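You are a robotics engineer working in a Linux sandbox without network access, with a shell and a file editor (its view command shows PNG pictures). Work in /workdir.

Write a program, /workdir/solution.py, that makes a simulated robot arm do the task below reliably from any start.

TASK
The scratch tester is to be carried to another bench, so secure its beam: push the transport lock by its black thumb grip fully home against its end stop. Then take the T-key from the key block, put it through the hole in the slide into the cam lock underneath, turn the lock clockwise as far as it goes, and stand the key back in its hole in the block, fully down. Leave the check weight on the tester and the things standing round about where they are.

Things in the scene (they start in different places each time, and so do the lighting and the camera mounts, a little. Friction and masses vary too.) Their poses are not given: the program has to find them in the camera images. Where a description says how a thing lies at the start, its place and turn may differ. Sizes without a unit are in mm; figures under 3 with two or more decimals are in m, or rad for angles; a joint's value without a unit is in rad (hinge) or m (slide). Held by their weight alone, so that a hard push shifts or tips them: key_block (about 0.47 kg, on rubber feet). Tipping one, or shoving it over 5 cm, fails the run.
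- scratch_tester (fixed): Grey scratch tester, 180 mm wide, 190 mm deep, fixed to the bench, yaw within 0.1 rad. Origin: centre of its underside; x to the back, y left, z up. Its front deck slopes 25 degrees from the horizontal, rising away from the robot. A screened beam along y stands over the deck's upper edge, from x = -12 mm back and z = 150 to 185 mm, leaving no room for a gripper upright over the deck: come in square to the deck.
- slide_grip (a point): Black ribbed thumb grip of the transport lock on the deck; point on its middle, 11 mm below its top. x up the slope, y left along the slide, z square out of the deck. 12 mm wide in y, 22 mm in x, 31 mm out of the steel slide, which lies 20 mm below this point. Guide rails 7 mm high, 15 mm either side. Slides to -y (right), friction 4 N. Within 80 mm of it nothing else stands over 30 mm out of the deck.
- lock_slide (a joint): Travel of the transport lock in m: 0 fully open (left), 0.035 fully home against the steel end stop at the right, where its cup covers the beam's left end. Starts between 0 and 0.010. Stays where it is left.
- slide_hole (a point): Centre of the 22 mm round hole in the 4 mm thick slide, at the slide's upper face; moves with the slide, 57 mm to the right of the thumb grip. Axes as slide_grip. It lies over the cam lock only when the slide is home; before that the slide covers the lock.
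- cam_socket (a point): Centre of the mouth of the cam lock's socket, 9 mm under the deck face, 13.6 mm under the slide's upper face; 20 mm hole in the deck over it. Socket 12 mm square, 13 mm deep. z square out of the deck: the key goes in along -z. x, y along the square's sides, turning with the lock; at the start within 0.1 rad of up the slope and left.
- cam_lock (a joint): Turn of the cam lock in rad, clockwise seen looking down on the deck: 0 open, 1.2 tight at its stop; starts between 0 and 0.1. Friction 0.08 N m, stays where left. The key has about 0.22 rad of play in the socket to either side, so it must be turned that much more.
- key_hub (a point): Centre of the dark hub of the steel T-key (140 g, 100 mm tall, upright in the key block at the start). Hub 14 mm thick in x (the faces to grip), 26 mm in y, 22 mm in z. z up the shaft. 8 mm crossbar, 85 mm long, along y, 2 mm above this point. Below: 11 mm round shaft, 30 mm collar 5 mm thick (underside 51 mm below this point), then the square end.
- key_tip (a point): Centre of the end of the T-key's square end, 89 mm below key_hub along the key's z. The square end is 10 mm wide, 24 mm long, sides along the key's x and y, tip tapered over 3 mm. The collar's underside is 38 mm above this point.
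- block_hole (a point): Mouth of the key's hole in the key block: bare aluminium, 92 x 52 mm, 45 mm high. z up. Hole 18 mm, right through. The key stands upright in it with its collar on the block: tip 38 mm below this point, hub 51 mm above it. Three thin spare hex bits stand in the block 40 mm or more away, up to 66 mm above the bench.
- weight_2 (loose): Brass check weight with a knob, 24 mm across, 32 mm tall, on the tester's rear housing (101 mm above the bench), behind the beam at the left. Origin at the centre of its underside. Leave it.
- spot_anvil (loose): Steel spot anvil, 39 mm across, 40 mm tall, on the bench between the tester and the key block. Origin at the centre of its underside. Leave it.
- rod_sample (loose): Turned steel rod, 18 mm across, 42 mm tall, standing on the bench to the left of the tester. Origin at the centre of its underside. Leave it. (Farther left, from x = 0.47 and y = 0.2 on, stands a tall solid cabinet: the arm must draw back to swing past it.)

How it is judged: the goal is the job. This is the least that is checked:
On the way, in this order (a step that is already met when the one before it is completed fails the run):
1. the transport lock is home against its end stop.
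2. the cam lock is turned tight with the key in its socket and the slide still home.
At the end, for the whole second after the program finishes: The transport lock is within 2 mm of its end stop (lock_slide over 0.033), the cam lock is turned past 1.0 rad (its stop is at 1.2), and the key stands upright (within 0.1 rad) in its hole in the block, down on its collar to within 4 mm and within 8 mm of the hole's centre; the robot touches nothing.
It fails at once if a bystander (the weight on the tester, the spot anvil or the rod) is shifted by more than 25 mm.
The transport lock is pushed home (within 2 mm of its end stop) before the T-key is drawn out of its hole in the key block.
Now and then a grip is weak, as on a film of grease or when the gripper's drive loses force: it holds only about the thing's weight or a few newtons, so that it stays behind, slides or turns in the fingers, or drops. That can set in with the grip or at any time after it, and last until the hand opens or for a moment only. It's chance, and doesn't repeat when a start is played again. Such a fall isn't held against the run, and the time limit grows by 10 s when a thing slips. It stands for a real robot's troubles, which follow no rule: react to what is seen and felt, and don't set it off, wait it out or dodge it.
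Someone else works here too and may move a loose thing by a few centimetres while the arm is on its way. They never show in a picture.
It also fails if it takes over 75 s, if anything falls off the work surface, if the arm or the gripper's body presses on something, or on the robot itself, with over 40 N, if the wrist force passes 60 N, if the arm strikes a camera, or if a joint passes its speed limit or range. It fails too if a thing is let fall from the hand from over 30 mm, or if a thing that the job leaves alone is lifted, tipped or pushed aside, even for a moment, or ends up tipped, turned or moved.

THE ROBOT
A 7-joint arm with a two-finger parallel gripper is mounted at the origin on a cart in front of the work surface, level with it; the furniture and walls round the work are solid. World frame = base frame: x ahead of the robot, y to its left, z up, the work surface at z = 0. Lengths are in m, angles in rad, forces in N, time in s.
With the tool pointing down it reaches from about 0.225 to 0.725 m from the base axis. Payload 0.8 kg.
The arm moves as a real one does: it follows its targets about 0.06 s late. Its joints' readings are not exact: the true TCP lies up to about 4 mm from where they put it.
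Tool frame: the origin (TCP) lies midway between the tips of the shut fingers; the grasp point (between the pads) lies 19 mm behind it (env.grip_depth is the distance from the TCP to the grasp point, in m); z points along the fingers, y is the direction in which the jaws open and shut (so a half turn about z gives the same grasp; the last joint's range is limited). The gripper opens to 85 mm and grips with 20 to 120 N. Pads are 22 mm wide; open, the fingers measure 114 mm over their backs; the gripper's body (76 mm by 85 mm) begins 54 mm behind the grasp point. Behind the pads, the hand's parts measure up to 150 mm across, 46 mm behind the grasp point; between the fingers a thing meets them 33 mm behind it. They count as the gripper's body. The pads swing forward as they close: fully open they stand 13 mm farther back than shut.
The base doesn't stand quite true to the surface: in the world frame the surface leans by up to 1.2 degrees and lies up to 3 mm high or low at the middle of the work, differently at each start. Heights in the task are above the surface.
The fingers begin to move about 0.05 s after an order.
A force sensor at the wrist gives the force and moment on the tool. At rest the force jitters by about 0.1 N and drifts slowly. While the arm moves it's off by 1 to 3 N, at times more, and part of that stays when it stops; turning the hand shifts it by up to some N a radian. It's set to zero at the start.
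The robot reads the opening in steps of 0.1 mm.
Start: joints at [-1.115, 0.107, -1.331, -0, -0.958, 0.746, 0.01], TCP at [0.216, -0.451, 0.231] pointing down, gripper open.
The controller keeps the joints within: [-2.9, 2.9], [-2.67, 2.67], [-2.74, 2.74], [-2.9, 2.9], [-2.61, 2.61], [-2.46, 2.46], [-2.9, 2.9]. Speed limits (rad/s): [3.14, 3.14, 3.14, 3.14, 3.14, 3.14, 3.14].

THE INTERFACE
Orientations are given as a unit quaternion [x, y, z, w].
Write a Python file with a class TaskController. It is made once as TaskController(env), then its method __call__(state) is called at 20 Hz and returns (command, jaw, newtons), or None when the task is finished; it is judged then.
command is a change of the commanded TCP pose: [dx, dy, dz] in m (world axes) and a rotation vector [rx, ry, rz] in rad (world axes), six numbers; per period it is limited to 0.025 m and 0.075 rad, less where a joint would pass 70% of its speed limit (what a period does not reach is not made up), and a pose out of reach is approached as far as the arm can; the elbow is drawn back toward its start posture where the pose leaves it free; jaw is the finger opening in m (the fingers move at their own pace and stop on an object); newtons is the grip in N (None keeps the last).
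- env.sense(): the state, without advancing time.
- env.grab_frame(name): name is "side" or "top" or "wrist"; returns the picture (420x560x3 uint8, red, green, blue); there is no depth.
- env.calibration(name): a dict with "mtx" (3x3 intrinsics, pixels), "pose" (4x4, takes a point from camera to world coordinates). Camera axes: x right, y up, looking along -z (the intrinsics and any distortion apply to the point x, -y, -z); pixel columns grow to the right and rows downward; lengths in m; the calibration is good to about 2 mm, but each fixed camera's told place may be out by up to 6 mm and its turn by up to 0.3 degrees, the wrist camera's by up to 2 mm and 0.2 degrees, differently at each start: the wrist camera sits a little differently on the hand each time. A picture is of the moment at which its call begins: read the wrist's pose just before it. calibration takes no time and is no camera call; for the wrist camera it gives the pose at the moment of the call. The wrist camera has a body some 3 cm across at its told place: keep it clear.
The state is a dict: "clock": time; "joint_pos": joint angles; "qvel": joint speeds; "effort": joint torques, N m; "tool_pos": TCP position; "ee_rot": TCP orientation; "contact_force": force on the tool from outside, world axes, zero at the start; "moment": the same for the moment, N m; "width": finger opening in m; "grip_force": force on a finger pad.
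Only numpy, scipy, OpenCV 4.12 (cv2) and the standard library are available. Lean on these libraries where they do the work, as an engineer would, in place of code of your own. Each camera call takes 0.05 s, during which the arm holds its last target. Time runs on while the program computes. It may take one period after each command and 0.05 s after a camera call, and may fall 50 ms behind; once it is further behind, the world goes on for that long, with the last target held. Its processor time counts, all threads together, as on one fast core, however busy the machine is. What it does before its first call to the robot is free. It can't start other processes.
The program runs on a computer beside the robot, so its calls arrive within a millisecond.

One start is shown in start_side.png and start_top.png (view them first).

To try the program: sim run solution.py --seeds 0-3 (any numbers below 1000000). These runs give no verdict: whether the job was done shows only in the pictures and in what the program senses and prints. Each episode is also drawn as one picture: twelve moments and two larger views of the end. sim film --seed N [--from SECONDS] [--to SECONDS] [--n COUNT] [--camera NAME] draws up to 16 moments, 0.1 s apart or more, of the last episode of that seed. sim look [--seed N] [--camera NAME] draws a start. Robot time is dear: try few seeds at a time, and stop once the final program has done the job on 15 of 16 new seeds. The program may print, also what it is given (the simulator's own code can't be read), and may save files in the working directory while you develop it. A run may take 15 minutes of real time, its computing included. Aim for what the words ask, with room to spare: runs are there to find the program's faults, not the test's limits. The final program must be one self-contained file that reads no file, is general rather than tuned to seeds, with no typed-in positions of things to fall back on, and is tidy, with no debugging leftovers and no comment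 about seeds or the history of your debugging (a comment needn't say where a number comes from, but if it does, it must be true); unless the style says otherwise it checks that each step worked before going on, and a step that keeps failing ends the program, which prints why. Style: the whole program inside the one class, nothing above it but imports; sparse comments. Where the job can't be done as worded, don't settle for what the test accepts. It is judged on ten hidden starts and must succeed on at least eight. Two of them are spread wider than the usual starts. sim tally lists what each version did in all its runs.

View /workdir/start_side.png

View /workdir/start_top.png

```bash
cd /workdir; ls -la; sim --help; sim run --help; sim look --help; sim film --help; nproc; python3 -c "import numpy, scipy, cv2; print(numpy.__version__, scipy.__version__, cv2.__version__)"
```

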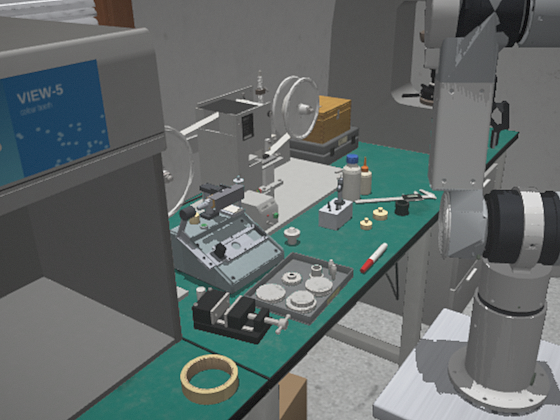

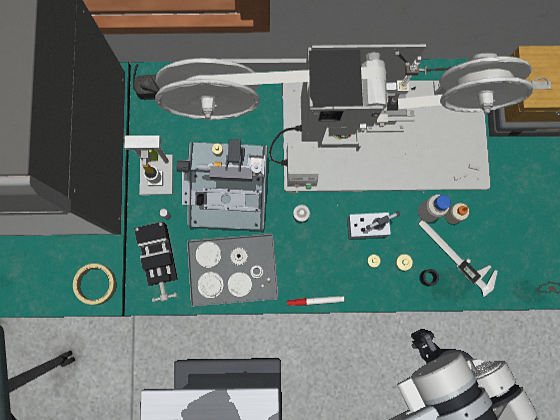

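```text
total 732
drwxr-xr-x  3 agent agent   4096 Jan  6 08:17 .
drwxr-xr-x 23 root  root    4096 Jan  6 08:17 ..
drwxr-xr-x  2 agent agent   4096 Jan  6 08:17 pics
-rw-r--r--  1 agent agent 349641 Jan  1  1970 start_side.png
-rw-r--r--  1 agent agent 381707 Jan  1  1970 start_top.png
usage: sim [-h] {run,look,film,tally} ...

positional arguments:
  {run,look,film,tally}

options:
  -h, --help            show this help message and exit
usage: sim run [-h] [--seeds SEEDS] [--film] program

positional arguments:
  program

options:
  -h, --help     show this help message and exit
  --seeds SEEDS
  --film
usage: sim look [-h] [--seed SEED] [--camera CAMERA]

options:
  -h, --help       show this help message and exit
  --seed SEED
  --camera CAMERA
usage: sim film [-h] [--seed SEED] [--from START] [--to STOP] [--n N]
                [--camera CAMERA]

options:
  -h, --help       show this help message and exit
  --seed SEED
  --from START
  --to STOP
  --n N
  --camera CAMERA
4
2.3.5 1.16.1 4.12.0
```

```bash
cd /workdir; for s in 0 1 2 3; do sim look --seed $s --camera top; done; sim look --seed 0 --camera wrist; sim look --seed 1; ls pics; sim tally
```

```bash
cd /workdir; python3 -c "
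import cv2
a=cv2.imread('start_top.png'); cv2.imwrite('z.png',cv2.resize(a[120:320,140:440],None,fx=4,fy=4,interpolation=cv2.INTER_CUBIC))
a=cv2.imread('start_side.png'); cv2.imwrite('z2.png',cv2.resize(a[160:330,150:400],None,fx=5,fy=5,interpolation=cv2.INTER_CUBIC))"
```

View /workdir/z.png

View /workdir/z2.png

```text
picture: /workdir/pics/look_1.png
picture: /workdir/pics/look_2.png
picture: /workdir/pics/look_3.png
picture: /workdir/pics/look_4.png
picture: /workdir/pics/look_5.png
picture: /workdir/pics/look_6.png
look_1.png
look_2.png
look_3.png
look_4.png
look_5.png
look_6.png
no runs yet
```

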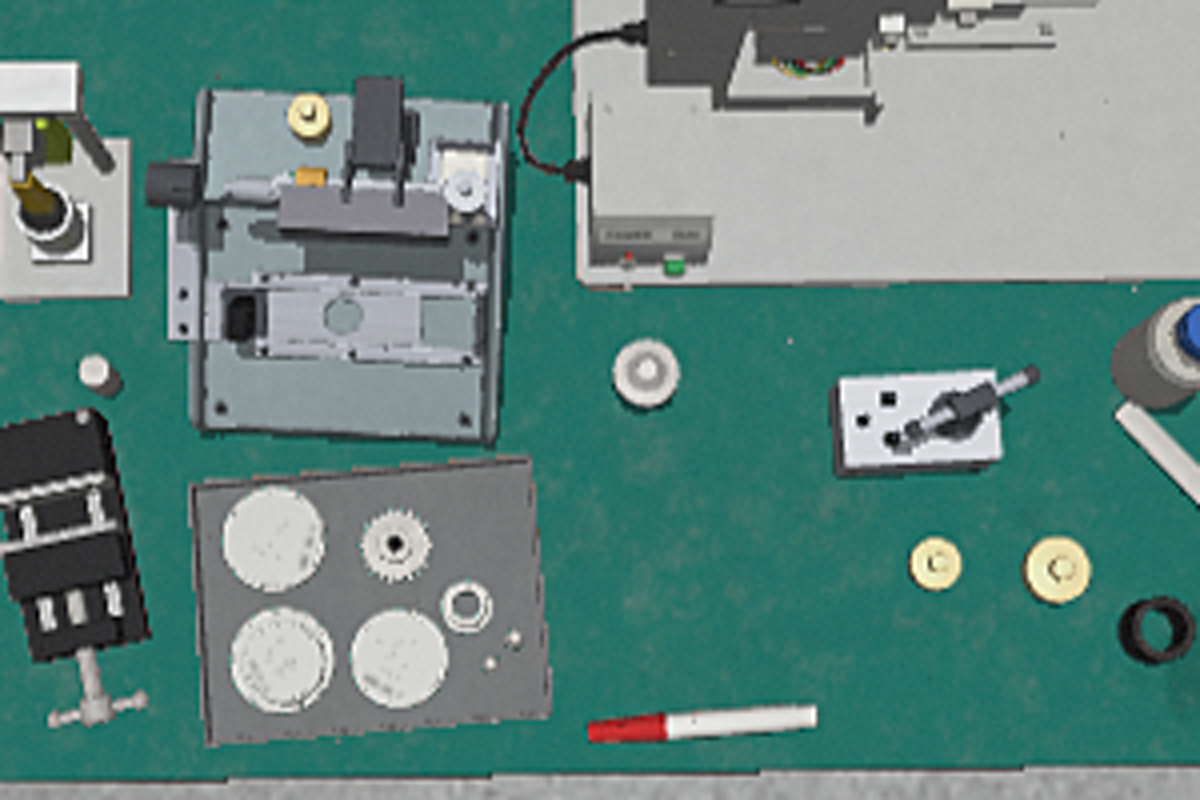

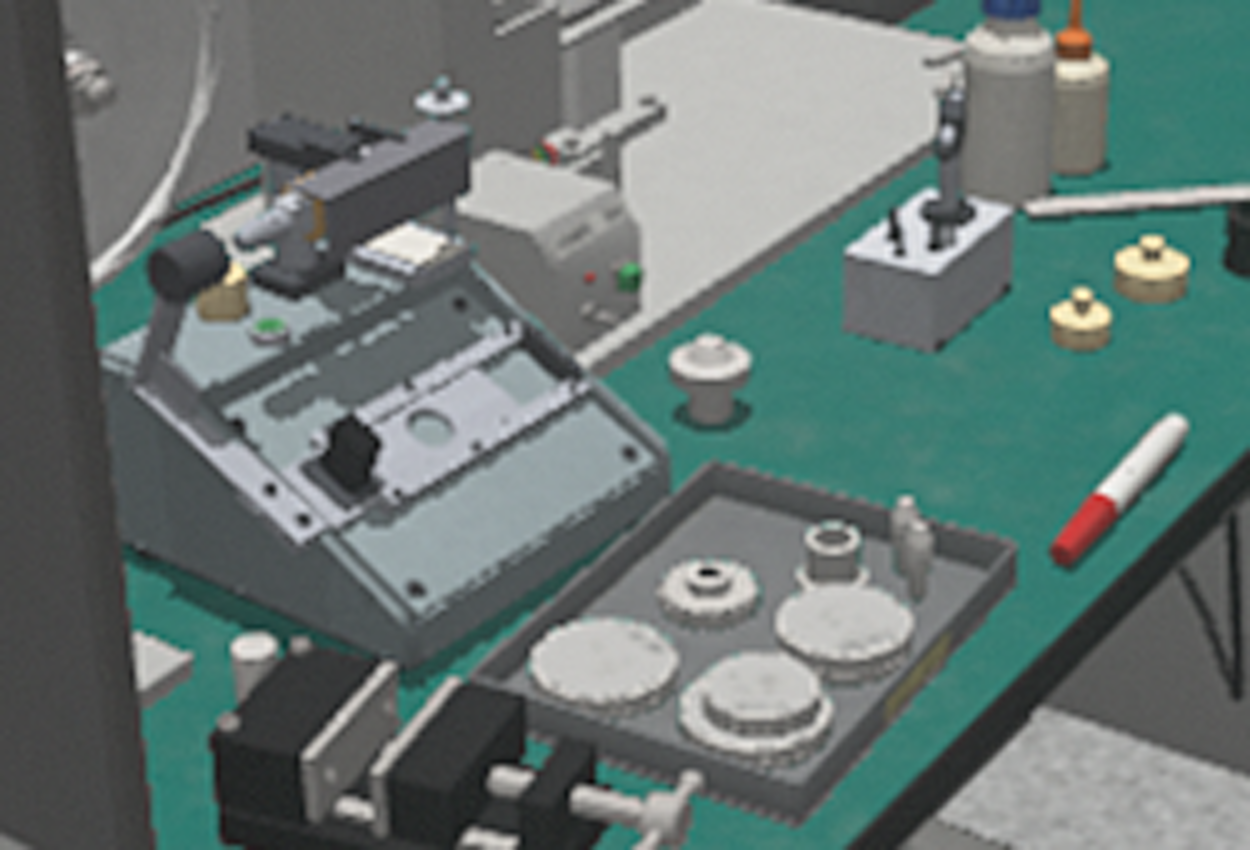

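```bash
cd /workdir; python3 -c "
import cv2,numpy as np
ims=[cv2.imread(f'pics/look_{i}.png') for i in range(1,7)]
print([i.shape for i in ims])
ims=[cv2.resize(i,(560,420)) for i in ims]
cv2.imwrite('z.png',np.vstack([np.hstack(ims[:3]),np.hstack(ims[3:])]))"
```

View /workdir/z.png

```text
[(420, 560, 3), (420, 560, 3), (420, 560, 3), (420, 560, 3), (420, 560, 3), (420, 560, 3)]
```

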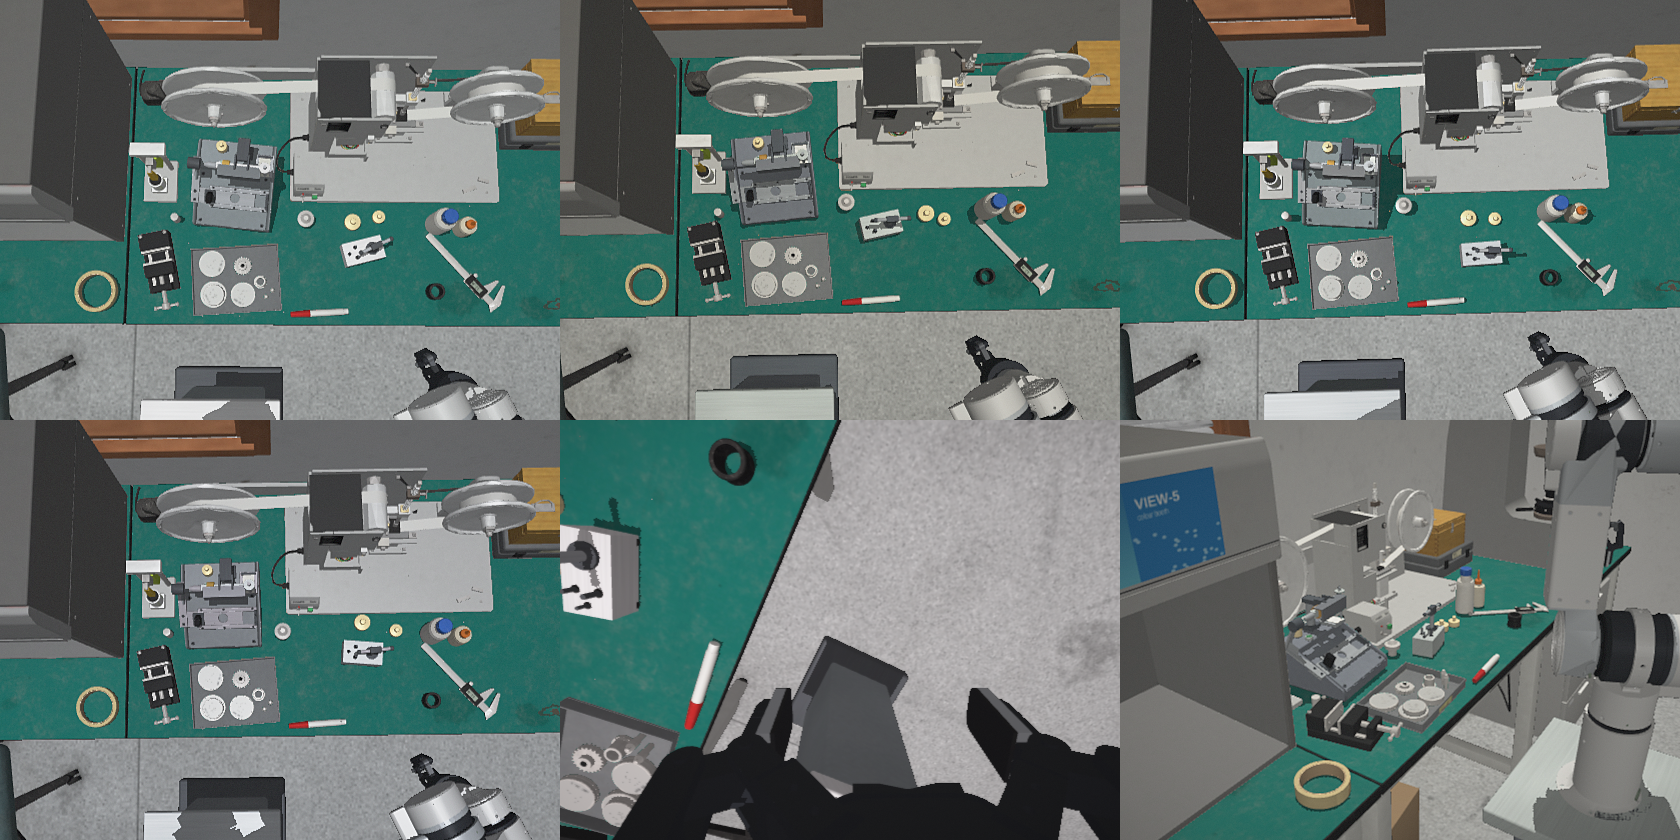

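```bash
cd /workdir; mkdir -p d; cat > p0.py <<'E'
import numpy as np, cv2, pickle, time
from scipy.spatial.transform import Rotation as R
class TaskController:
    def __init__(s, env): s.env=env
    def __call__(s, st):
        np.set_printoptions(precision=4,suppress=True)
        print(st); print(s.env.grip_depth)
        out={'st':st}
        for n in ('top','side','wrist'):
            c=s.env.calibration(n); print(n,c); out[n]=(c,s.env.grab_frame(n))
        T=np.eye(4);T[:3,:3]=R.from_quat(st['ee_rot']).as_matrix();T[:3,3]=st['tool_pos']
        print(T); print(np.linalg.inv(T)@out['wrist'][0]['pose'])
        pickle.dump(out,open('d/p0.pkl','wb'))
        return None
E
sim run p0.py --seeds 0; ls d pics
```

```text
seed 0: ran (1.45 s)
  peaks (forces smoothed over 0.04 s; joint_speed as a share of its limit): {'wrist_N': 0.14, 'joint_speed': 0.0}
  printed:
    {'clock': 0.0, 'joint_pos': array([-1.1149,  0.1068, -1.3426,  0.0013, -0.9611,  0.7463,  0.0101]), 'qvel': array([ 0.002 , -0.0014,  0.0003,  0.0022,  0.001 , -0.0008,  0.0001]), 'effort': array([ -0.1792, -27.9812,  21.5685,  -0.7753,   1.7912,   0.0495,
             0.03  ]), 'tool_pos': array([ 0.2137, -0.446 ,  0.2254]), 'ee_rot': array([ 0.8459, -0.5332, -0.0061, -0.0045]), 'contact_force': array([0., 0., 0.]), 'moment': array([-0.0018, -0.0011, -0.0027]), 'grip_force': 0.0, 'width': 0.08541}
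    0.0187
    top {'mtx': array([[583.1227,   0.    , 271.5883],
           [  0.    , 583.1227, 219.2232],
           [  0.    ,   0.    ,   1.    ]]), 'pose': array([[ 0.0026,  0.9874, -0.1582,  0.3515],
           [-1.    ,  0.0012, -0.0092, -0.1513],
           [-0.0089,  0.1582,  0.9874,  1.3879],
           [ 0.    ,  0.    ,  0.    ,  1.    ]])}
    side {'mtx': array([[573.8504,   0.    , 279.9794],
           [  0.    , 573.8504, 214.0798],
           [  0.    ,   0.    ,   1.    ]]), 'pose': array([[-0.8168,  0.2318, -0.5283, -0.1651],
           [-0.5766, -0.3603,  0.7333,  0.8105],
           [-0.0204,  0.9036,  0.4279,  0.6578],
           [ 0.    ,  0.    ,  0.    ,  1.    ]])}
    wrist {'mtx': array([[300.1854,   0.    , 281.9274],
           [  0.    , 300.1854, 211.3108],
           [  0.    ,   0.    ,   1.    ]]), 'pose': array([[-0.9022,  0.4096,  0.135 ,  0.2629],
           [-0.4313, -0.8564, -0.2838, -0.5099],
           [-0.0006, -0.3143,  0.9493,  0.3659],
           [ 0.    ,  0.    ,  0.    ,  1.    ]])}
    [[ 0.4313 -0.9022 -0.0056  0.2137]
     [-0.9021 -0.4313  0.0142 -0.446 ]
     [-0.0152 -0.0011 -0.9999  0.2254]
     [ 0.      0.      0.      1.    ]]
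    [[-0.      0.954   0.2998  0.0767]
     [ 1.      0.0002 -0.0005 -0.0171]
     [-0.0005  0.2998 -0.954  -0.1416]
     [ 0.      0.      0.      1.    ]]
1 run
d:
p0.pkl

pics:
look_1.png
look_2.png
look_3.png
look_4.png
look_5.png
look_6.png
```

```bash
cd /workdir; cat > u.py <<'E'
import numpy as np, cv2, pickle
from scipy.spatial.transform import Rotation as R
np.set_printoptions(precision=4,suppress=True,linewidth=160)
def ray(c,uv):
    K=c['mtx'];d=np.array([(uv[0]-K[0,2])/K[0,0],-(uv[1]-K[1,2])/K[1,1],-1]);d=c['pose'][:3,:3]@d
    return c['pose'][:3,3],d/np.linalg.norm(d)
def onz(c,uv,z):
    o,d=ray(c,uv);return o+d*(z-o[2])/d[2]
def proj(c,P):
    q=(np.asarray(P)-c['pose'][:3,3])@c['pose'][:3,:3];K=c['mtx']
    return np.stack([K[0,2]+K[0,0]*q[...,0]/-q[...,2],K[1,2]-K[1,1]*q[...,1]/-q[...,2]],-1)
def tri(obs):
    A=np.zeros((3,3));b=np.zeros(3)
    for c,uv in obs:
        o,d=ray(c,uv);M=np.eye(3)-np.outer(d,d);A+=M;b+=M@o
    return np.linalg.solve(A,b)
def save(n,im,f=1): cv2.imwrite(n,cv2.resize(im[...,::-1] if im.ndim==3 else im,None,fx=f,fy=f,interpolation=cv2.INTER_CUBIC))
def rect(c,im,O,ex,ey,hx,hy,res):
    # image up = ex, image left = ey
    a=np.arange(hx,-hx-1e-9,-res);b=np.arange(hy,-hy-1e-9,-res)
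    P=np.asarray(O)+a[:,None,None]*np.asarray(ex)+b[None,:,None]*np.asarray(ey)
    uv=proj(c,P).astype(np.float32)
    return cv2.remap(im,uv[...,0],uv[...,1],cv2.INTER_CUBIC)
E
python3 -c "
from u import *
o=pickle.load(open('d/p0.pkl','rb'));c,im=o['top']
print(onz(c,(208,197),.09),onz(c,(234,200),.06),onz(c,(373,247),.096),onz(c,(362,250),.045),onz(c,(233,229),.03))
save('z.png',rect(c,im,[.5,-.15,.05],[1,0,0],[0,1,0],.2,.3,.0005))
"
```

View /workdir/z.png

```text
[0.6104 0.0053 0.09  ] [ 0.6093 -0.0516  0.06  ] [ 0.4962 -0.3649  0.096 ] [ 0.4949 -0.3478  0.045 ] [ 0.5457 -0.0479  0.03  ]
```

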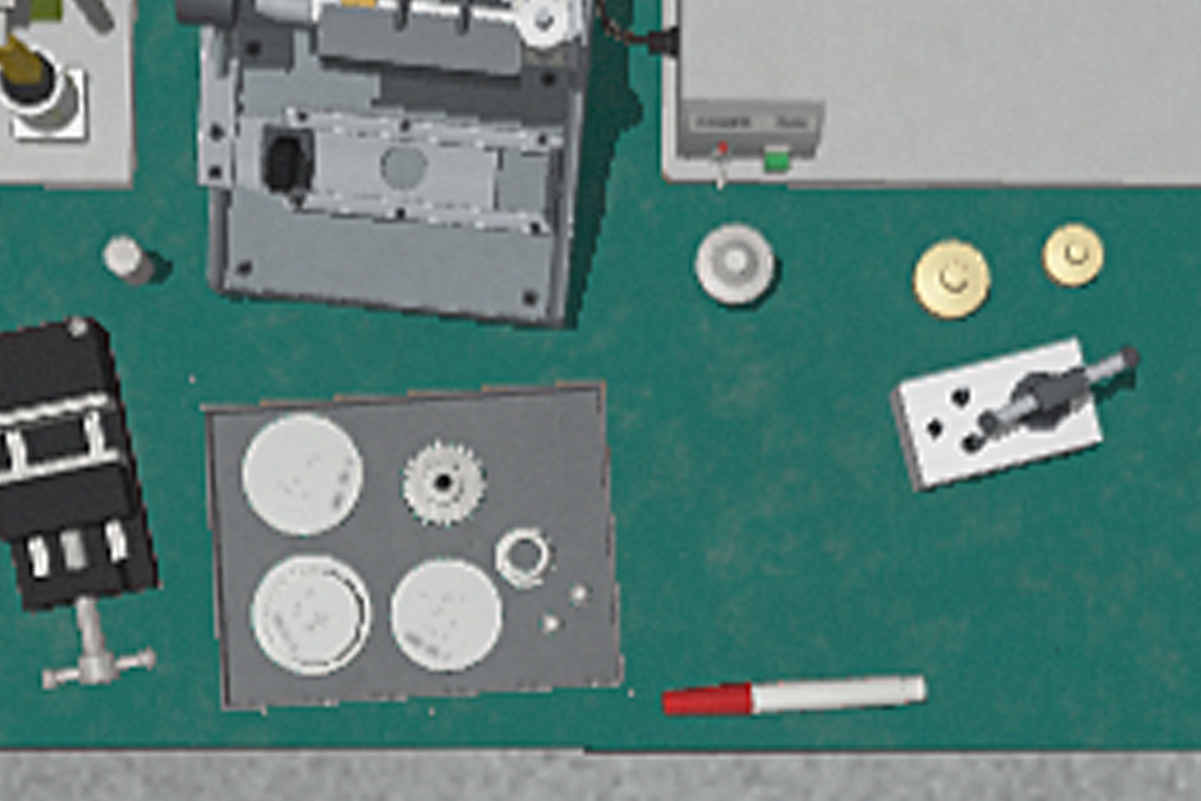

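```bash
cd /workdir; cat > p1.py <<'E'
import numpy as np, cv2, pickle, time
from scipy.spatial.transform import Rotation as R
class TaskController:
    def __init__(s, env): s.env=env; s.g=s.run(); s.jaw=.085; s.pics=[]; s.log=[]
    def __call__(s, st):
        s.st=st; s.log.append(st)
        try: return next(s.g), s.jaw, 40
        except StopIteration:
            pickle.dump((s.pics,s.log),open('d/p1.pkl','wb')); return None
    def move(s,p,r):
        p0,r0=s.p,s.r; dv=(r*r0.inv()).as_rotvec(); n=int(max(np.linalg.norm(p-p0)/.010,np.linalg.norm(dv)/.035,8))
        a=0
        for i in range(1,n+1):
            b=(1-np.cos(np.pi*i/n))/2; yield np.r_[(p-p0)*(b-a),dv*(b-a)]; a=b
        s.p,s.r=np.array(p),r
        for i in range(8): yield np.zeros(6)
        print(round(s.st['clock'],2),'err',s.st['tool_pos']-p,(R.from_quat(s.st['ee_rot'])*r.inv()).as_rotvec(),s.st['joint_pos'],s.st['contact_force'],s.st['moment'])
    def snap(s,n='wrist'):
        s.pics.append((n,s.env.sense(),s.env.calibration(n),s.env.grab_frame(n)))
    def run(s):
        np.set_printoptions(precision=4,suppress=True,linewidth=200)
        s.p=s.st['tool_pos'].copy(); s.r=R.from_quat(s.st['ee_rot'])
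        down=lambda y:R.from_euler('z',y)*R.from_euler('x',np.pi)
        K=np.array([.495,-.35,0])
        yield from s.move(K+[0,0,.24],down(-1.57+.4)); s.snap()
        yield from s.move(K+[0,0,.17],down(-1.57+.4)); s.snap()
        yield from s.move(K+[0,0,.125],down(-1.57+.4)); s.snap()
        yield from s.move(K+[-.03,0.05,.17],down(-.4)); s.snap()
        D=R.from_euler('z',-.1)*R.from_euler('y',-np.radians(25)); O=np.array([.61,-.052,.06])
        s.jaw=0
        yield from s.move(O+D.apply([0,0,.18]),D*down(0)); s.snap()
        yield from s.move(O+D.apply([-.03,0,.11]),D*down(0)); s.snap()
        yield from s.move(O+D.apply([0,0.05,.08]),D*down(0)); s.snap()
        yield from s.move(O+D.apply([0,-.03,.08]),D*down(0)); s.snap()
        yield from s.move(O+D.apply([0,0,.10]),D*down(-1.5)); s.snap()
        yield from s.move(O+D.apply([-.04,0,.10]),D*down(0.8)); s.snap()
E
sim run p1.py --seeds 0; python3 -c "
from u import *
P,L=pickle.load(open('d/p1.pkl','rb'))
ims=[p[3] for p in P]
save('z.png',np.vstack([np.hstack(ims[:2]),np.hstack(ims[2:4])]),1.5)
save('z2.png',np.vstack([np.hstack(ims[4:7]),np.hstack(ims[7:10])]),1.15)"
```

View /workdir/z.png

View /workdir/z2.png

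```text
seed 0: ran (17.05 s)
  peaks (forces smoothed over 0.04 s; joint_speed as a share of its limit): {'wrist_N': 2.63, 'joint_speed': 0.38}
  printed:
    1.85 err [ 0.0017 -0.005   0.0052] [-0.0139 -0.0037 -0.0002] [-0.6062  0.4395 -0.9373 -0.0094 -0.8205  0.9334  0.5622] [ 0.3439  0.3357 -0.3813] [0.0219 0.0009 0.0012]
    2.7 err [ 0.0029 -0.006   0.008 ] [-0.0175 -0.0087 -0.0001] [-0.6063  0.4447 -1.076  -0.0095 -0.7945  0.8092  0.5635] [0.0724 0.3044 0.1342] [ 0.0165 -0.0045  0.0022]
    3.55 err [ 0.0021 -0.0053  0.0053] [-0.0148 -0.0049 -0.    ] [-0.6062  0.4687 -1.1494 -0.0094 -0.7729  0.7382  0.5643] [-0.1194  0.2093 -0.2445] [0.0397 0.0145 0.0105]
    5.1 err [ 0.0021 -0.0055  0.0068] [-0.008  -0.015  -0.0005] [-0.5711  0.2788 -1.2701  0.0014 -0.8601  0.7157 -0.1706] [-0.8427  0.0268 -0.5016] [0.02   0.0315 0.0001]
    6.9 err [ 0.0018 -0.0049  0.0061] [-0.0021 -0.0153 -0.0005] [-0.0728 -0.2407 -1.7515 -0.0136 -0.8595  0.3197  0.0299] [-1.0349  0.1608  0.0757] [0.047  0.3595 0.012 ]
    7.75 err [ 0.003  -0.0053  0.0065] [-0.0031 -0.018  -0.0004] [-0.0729 -0.1904 -1.8821 -0.0158 -0.7903  0.2053  0.0328] [-0.2268  0.3179 -0.1879] [0.0438 0.3182 0.0168]
    8.6 err [ 0.0019 -0.0052  0.0059] [-0.0027 -0.015  -0.0006] [ 0.0475 -0.0388 -1.7856 -0.0807 -0.7268  0.2224  0.18  ] [-0.5145 -0.0252 -0.2739] [0.0457 0.352  0.002 ]
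    9.45 err [ 0.0027 -0.0052  0.0071] [-0.0034 -0.0173 -0.0002] [-0.1498 -0.0486 -1.7904  0.025  -0.7267  0.2198 -0.0599] [-0.376  -0.1061 -0.1148] [0.037  0.3403 0.0088]
    12.0 err [ 0.0018 -0.0049  0.0056] [-0.0133  0.0019 -0.0064] [-0.0611 -0.0797 -1.7761 -0.037  -0.7539  0.2567  1.5551] [ 0.619  -0.0468 -0.1693] [0.0495 0.3105 0.0033]
    15.7 err [ 0.0019 -0.0052  0.0062] [ 0.0078 -0.0125  0.0043] [-0.0856 -0.1942 -1.9146  0.0045 -0.7768  0.1963 -0.7895] [-0.619  -0.7775 -0.2749] [ 0.0083  0.3582 -0.0008]
seed 0 drawn, picture: /workdir/pics/film_2_0.png
1 run
```

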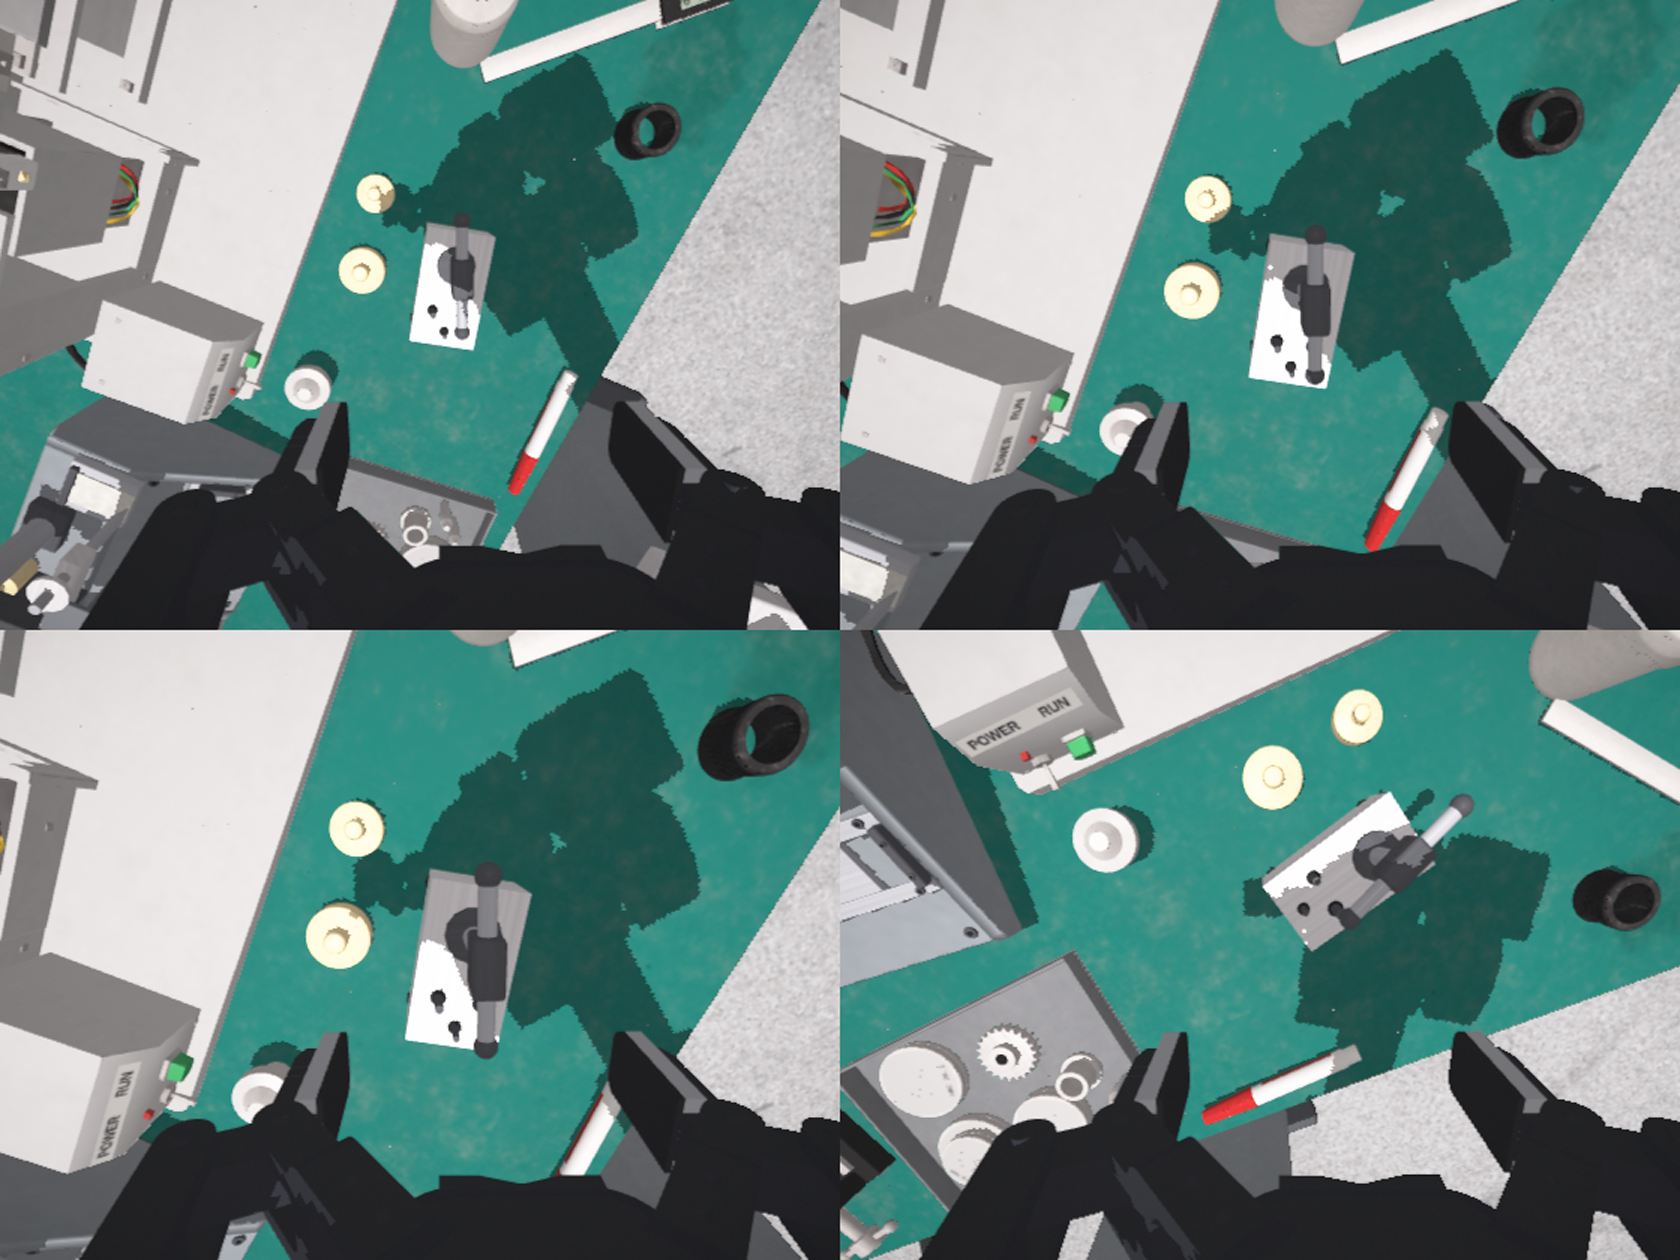

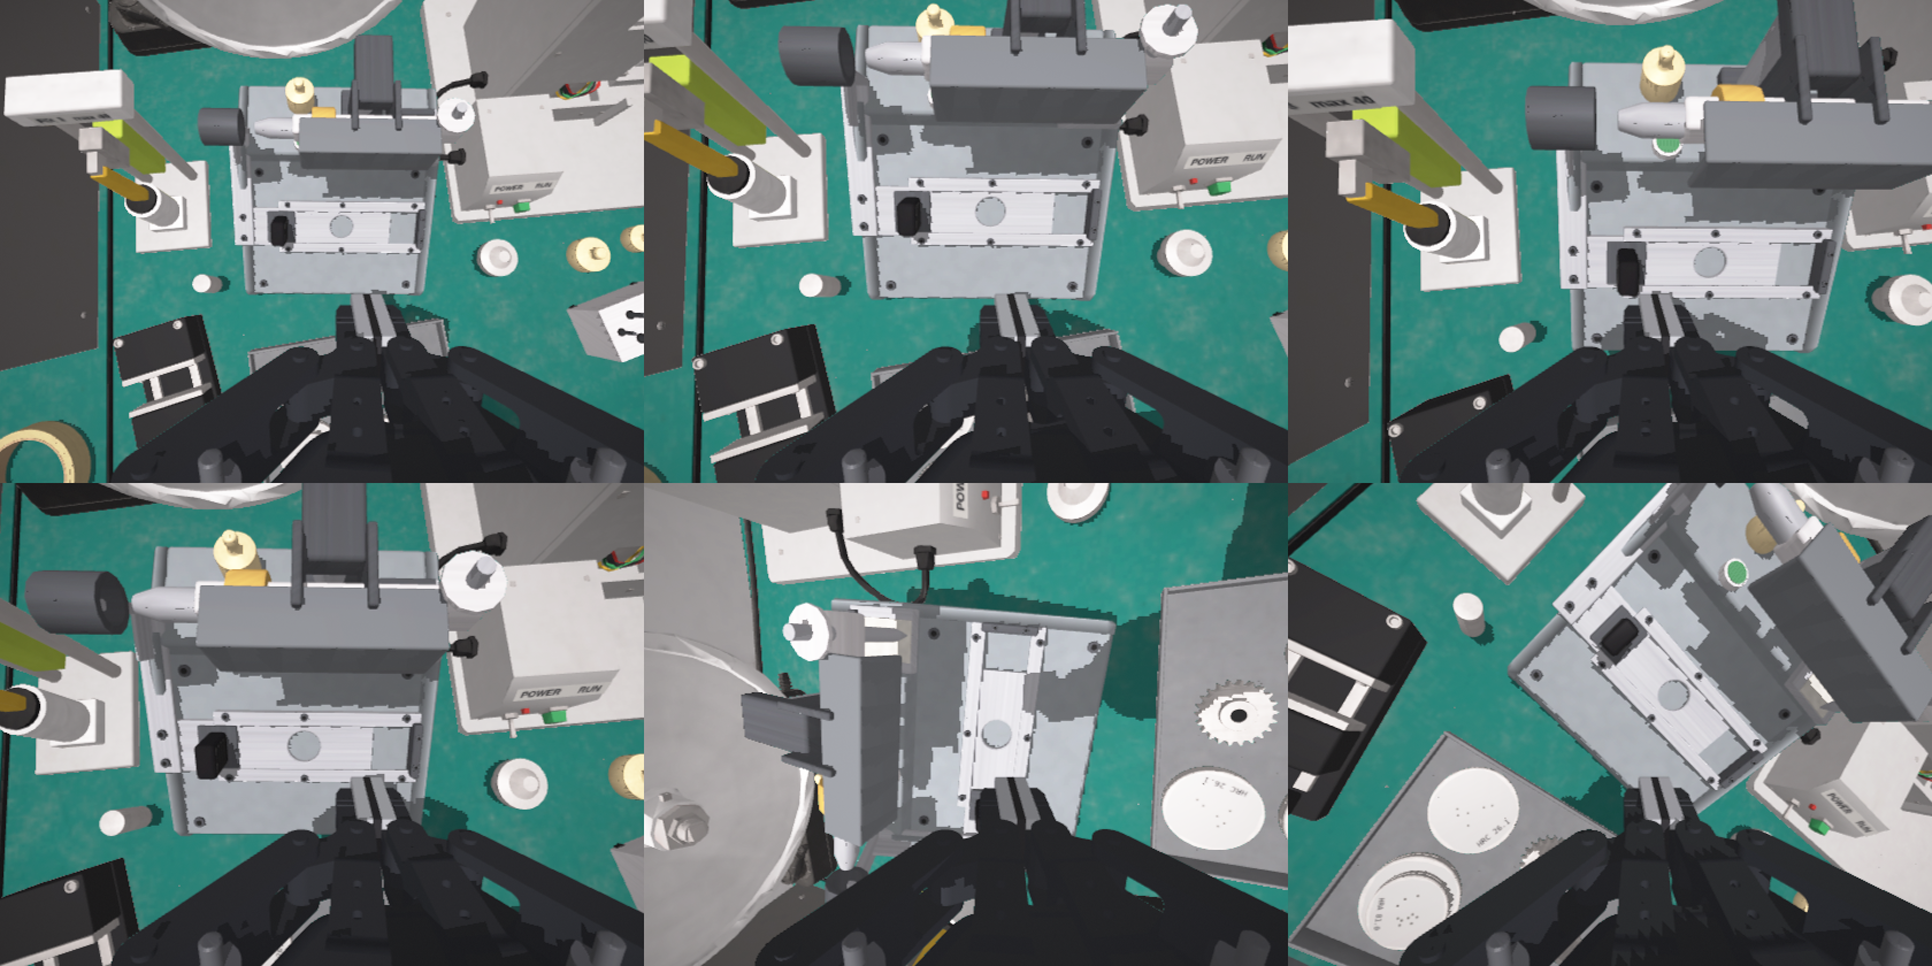

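```bash
cd /workdir; python3 -c "
from u import *
P,L=pickle.load(open('d/p1.pkl','rb'))
for s in L[:12]+L[26:70]: print(round(s['clock'],2),s['tool_pos'],s['contact_force'],s['moment'],s['width'])
D=R.from_euler('z',-.1)*R.from_euler('y',-np.radians(25)); O=np.array([.61,-.052,.06]);M=D.as_matrix()
ims=[rect(p[2],p[3],O,M[:,0],M[:,1],.09,.11,.0004) for p in P[4:]]
save('z.png',np.vstack([np.hstack(ims[:3]),np.hstack(ims[3:])]),1.15)
save('z2.png',np.hstack([P[2][3][130:300,240:400],P[3][3][80:250,270:430]]),5)
"
```

View /workdir/z.png

View /workdir/z2.png

```text
0.0 [ 0.2137 -0.446   0.2254] [0. 0. 0.] [-0.0018 -0.0011 -0.0027] 0.08541
0.05 [ 0.2138 -0.446   0.2255] [0.3443 0.0037 0.1076] [ 0.0004 -0.0205  0.003 ] 0.08541
0.1 [ 0.2139 -0.4459  0.2255] [-0.59   -0.3266 -0.0319] [-0.0181  0.0457 -0.0003] 0.085059
0.15 [ 0.2156 -0.4455  0.2259] [-1.044   0.1818 -0.4357] [-0.0112  0.0808  0.0062] 0.084942
0.2 [ 0.2201 -0.445   0.2276] [-1.7137  0.9392 -0.3321] [0.0007 0.0685 0.0015] 0.084942
0.25 [ 0.2264 -0.4444  0.2298] [-0.2561  0.1198 -0.0459] [-0.0112  0.0444  0.0088] 0.084942
0.3 [ 0.234  -0.443   0.2314] [-1.2297 -0.4526  0.9852] [-0.031   0.054  -0.0073] 0.084942
0.35 [ 0.2427 -0.4402  0.2321] [-0.6024  1.4234  1.0559] [-0.0156  0.0422  0.0046] 0.084942
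0.4 [ 0.2524 -0.4366  0.2323] [-1.5029 -0.1329  0.6267] [-0.0017  0.0368 -0.0001] 0.084942
0.45 [ 0.2633 -0.4327  0.2327] [-0.2964  0.0263  0.5583] [-0.0029  0.0431  0.0029] 0.084942
0.5 [ 0.2753 -0.4286  0.2333] [-0.5808 -0.0589  0.3439] [ 0.0026  0.0344 -0.0071] 0.084942
0.55 [ 0.2883 -0.4242  0.234 ] [-0.6266  0.5048 -1.4762] [ 0.001   0.0275 -0.0006] 0.084942
1.3 [ 0.4833 -0.3565  0.2414] [-0.7209  0.1476 -0.1044] [ 0.0354 -0.0295  0.0049] 0.084942
1.35 [ 0.4891 -0.3545  0.2416] [ 0.0652  0.8439 -1.0255] [ 0.0412 -0.0347 -0.0006] 0.084942
1.4 [ 0.4934 -0.3532  0.2419] [ 0.5787  1.6569 -0.9173] [ 0.0659 -0.0296  0.0062] 0.084942
1.45 [ 0.496  -0.3529  0.2426] [ 0.5805  0.1283 -0.2499] [ 0.0478 -0.0372  0.0064] 0.084942
1.5 [ 0.497  -0.3533  0.2435] [ 0.5367  0.8164 -0.3096] [ 0.0533 -0.0341  0.0017] 0.084942
1.55 [ 0.4966 -0.354   0.2444] [-0.2938  0.4096  0.0284] [0.0212 0.0187 0.0008] 0.084942
1.6 [ 0.4965 -0.3547  0.2449] [-0.2826  0.3852  0.0979] [ 0.0155  0.0241 -0.0024] 0.084942
1.65 [ 0.4967 -0.3547  0.2446] [0.4127 0.5589 0.0318] [ 0.0284 -0.0075  0.0041] 0.084942
1.7 [ 0.4965 -0.3544  0.2442] [ 0.0128  0.4852 -0.6428] [0.0372 0.0005 0.001 ] 0.084942
1.75 [ 0.4965 -0.3546  0.2443] [ 0.1507  0.653  -0.7815] [0.0424 0.016  0.0031] 0.084942
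1.8 [ 0.4966 -0.355   0.2449] [ 0.01    0.3267 -0.4343] [0.0265 0.0038 0.0013] 0.084942
1.85 [ 0.4967 -0.355   0.2452] [ 0.3439  0.3357 -0.3813] [0.0219 0.0009 0.0012] 0.084942
1.95 [ 0.4967 -0.355   0.2454] [ 0.3763  0.4392 -0.4226] [ 0.0395  0.008  -0.0011] 0.084942
2.0 [ 0.4974 -0.3557  0.245 ] [-0.1726  0.4902  0.8348] [0.0579 0.0361 0.001 ] 0.084942
2.05 [ 0.4991 -0.357   0.2415] [1.1417 0.2256 2.4994] [ 0.0183 -0.0018  0.0023] 0.084942
2.1 [ 0.4998 -0.3574  0.2322] [-0.225   0.0855  2.9526] [0.0117 0.008  0.0072] 0.084942
2.15 [ 0.4992 -0.3567  0.2176] [-0.4363  0.878   0.0207] [ 0.0309 -0.0111  0.0046] 0.084942
2.2 [ 0.4974 -0.3555  0.2017] [-1.6073 -0.0615 -0.9134] [0.0506 0.0349 0.0033] 0.084942
2.25 [ 0.4962 -0.3547  0.1882] [ 0.3113  0.0151 -0.8662] [ 0.0224  0.0183 -0.0005] 0.084942
2.3 [ 0.4955 -0.3542  0.1788] [-0.0985  1.1057 -1.5896] [0.0325 0.0057 0.0038] 0.084942
2.35 [ 0.4951 -0.3539  0.1743] [ 0.0284  0.1332 -2.774 ] [0.0291 0.0087 0.0002] 0.084942
2.4 [ 0.4958 -0.3544  0.1747] [-0.3603  0.349  -1.9966] [ 0.0362  0.0403 -0.0039] 0.084942
2.45 [ 0.4974 -0.3557  0.1774] [-0.0067  0.4914  0.481 ] [ 0.0086 -0.0027  0.0063] 0.084942
2.5 [ 0.4982 -0.3561  0.1782] [ 0.3291 -0.2036  0.5759] [ 0.0077 -0.018   0.0071] 0.084942
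2.55 [ 0.4975 -0.3555  0.1769] [-0.091   0.2218 -0.3475] [ 0.0363  0.013  -0.0061] 0.084942
2.6 [ 0.497  -0.3553  0.1759] [-0.0465  0.223  -1.0425] [0.0382 0.0149 0.0049] 0.084942
2.65 [ 0.4973 -0.3556  0.1767] [ 0.3992  0.0936 -0.4167] [ 0.0199  0.0082 -0.0027] 0.084942
2.7 [ 0.4979 -0.356   0.178 ] [0.0724 0.3044 0.1342] [ 0.0165 -0.0045  0.0022] 0.084942
2.8 [ 0.4972 -0.3555  0.1763] [-0.0535  0.3921 -1.0842] [0.0469 0.0438 0.004 ] 0.084942
2.85 [ 0.4977 -0.356   0.1758] [-0.0769 -0.4221  0.4599] [ 0.0202  0.0236 -0.0036] 0.084942
2.9 [ 0.4987 -0.3566  0.174 ] [ 0.3199 -0.196   1.8731] [ 0.0309  0.0124 -0.005 ] 0.084942
2.95 [ 0.4993 -0.3569  0.1681] [0.8536 0.2545 2.5612] [ 0.0257 -0.0183  0.0068] 0.084942
3.0 [ 0.4986 -0.3564  0.1579] [-0.317  -1.677   1.1591] [ 0.0144 -0.023   0.0014] 0.084942
3.05 [ 0.4966 -0.3551  0.1459] [ 0.0538 -0.8649  0.255 ] [ 0.017   0.0002 -0.0007] 0.084942
3.1 [ 0.4949 -0.3538  0.1354] [ 0.4987  1.2492 -1.2169] [0.0365 0.0226 0.0134] 0.084942
3.15 [ 0.4941 -0.3532  0.1287] [ 0.0008  0.0929 -2.3777] [0.021  0.0096 0.0014] 0.084942
3.2 [ 0.4942 -0.3533  0.1264] [-0.3926 -0.0148 -1.717 ] [0.0352 0.0225 0.0043] 0.084942
3.25 [ 0.4953 -0.3542  0.1278] [-0.0707 -0.0412 -0.0156] [0.0357 0.0159 0.0042] 0.084942
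3.3 [ 0.4968 -0.3552  0.1299] [ 0.2544 -0.2869  0.4934] [ 0.005  -0.0136  0.001 ] 0.084942
3.35 [ 0.497  -0.3552  0.1301] [-0.0862 -0.2957  0.395 ] [ 0.0173  0.0013 -0.005 ] 0.084942
3.4 [ 0.4964 -0.3548  0.1293] [-0.7004  0.1495 -0.2254] [0.0396 0.0328 0.002 ] 0.084942
3.45 [ 0.4963 -0.3549  0.1291] [-0.4669  0.1357 -0.4923] [0.0288 0.0184 0.0051] 0.084942
3.5 [ 0.4966 -0.3551  0.1297] [-0.3568  0.5856 -0.357 ] [0.0361 0.0259 0.0164] 0.084942
3.55 [ 0.4971 -0.3553  0.1303] [-0.1194  0.2093 -0.2445] [0.0397 0.0145 0.0105] 0.084942
```

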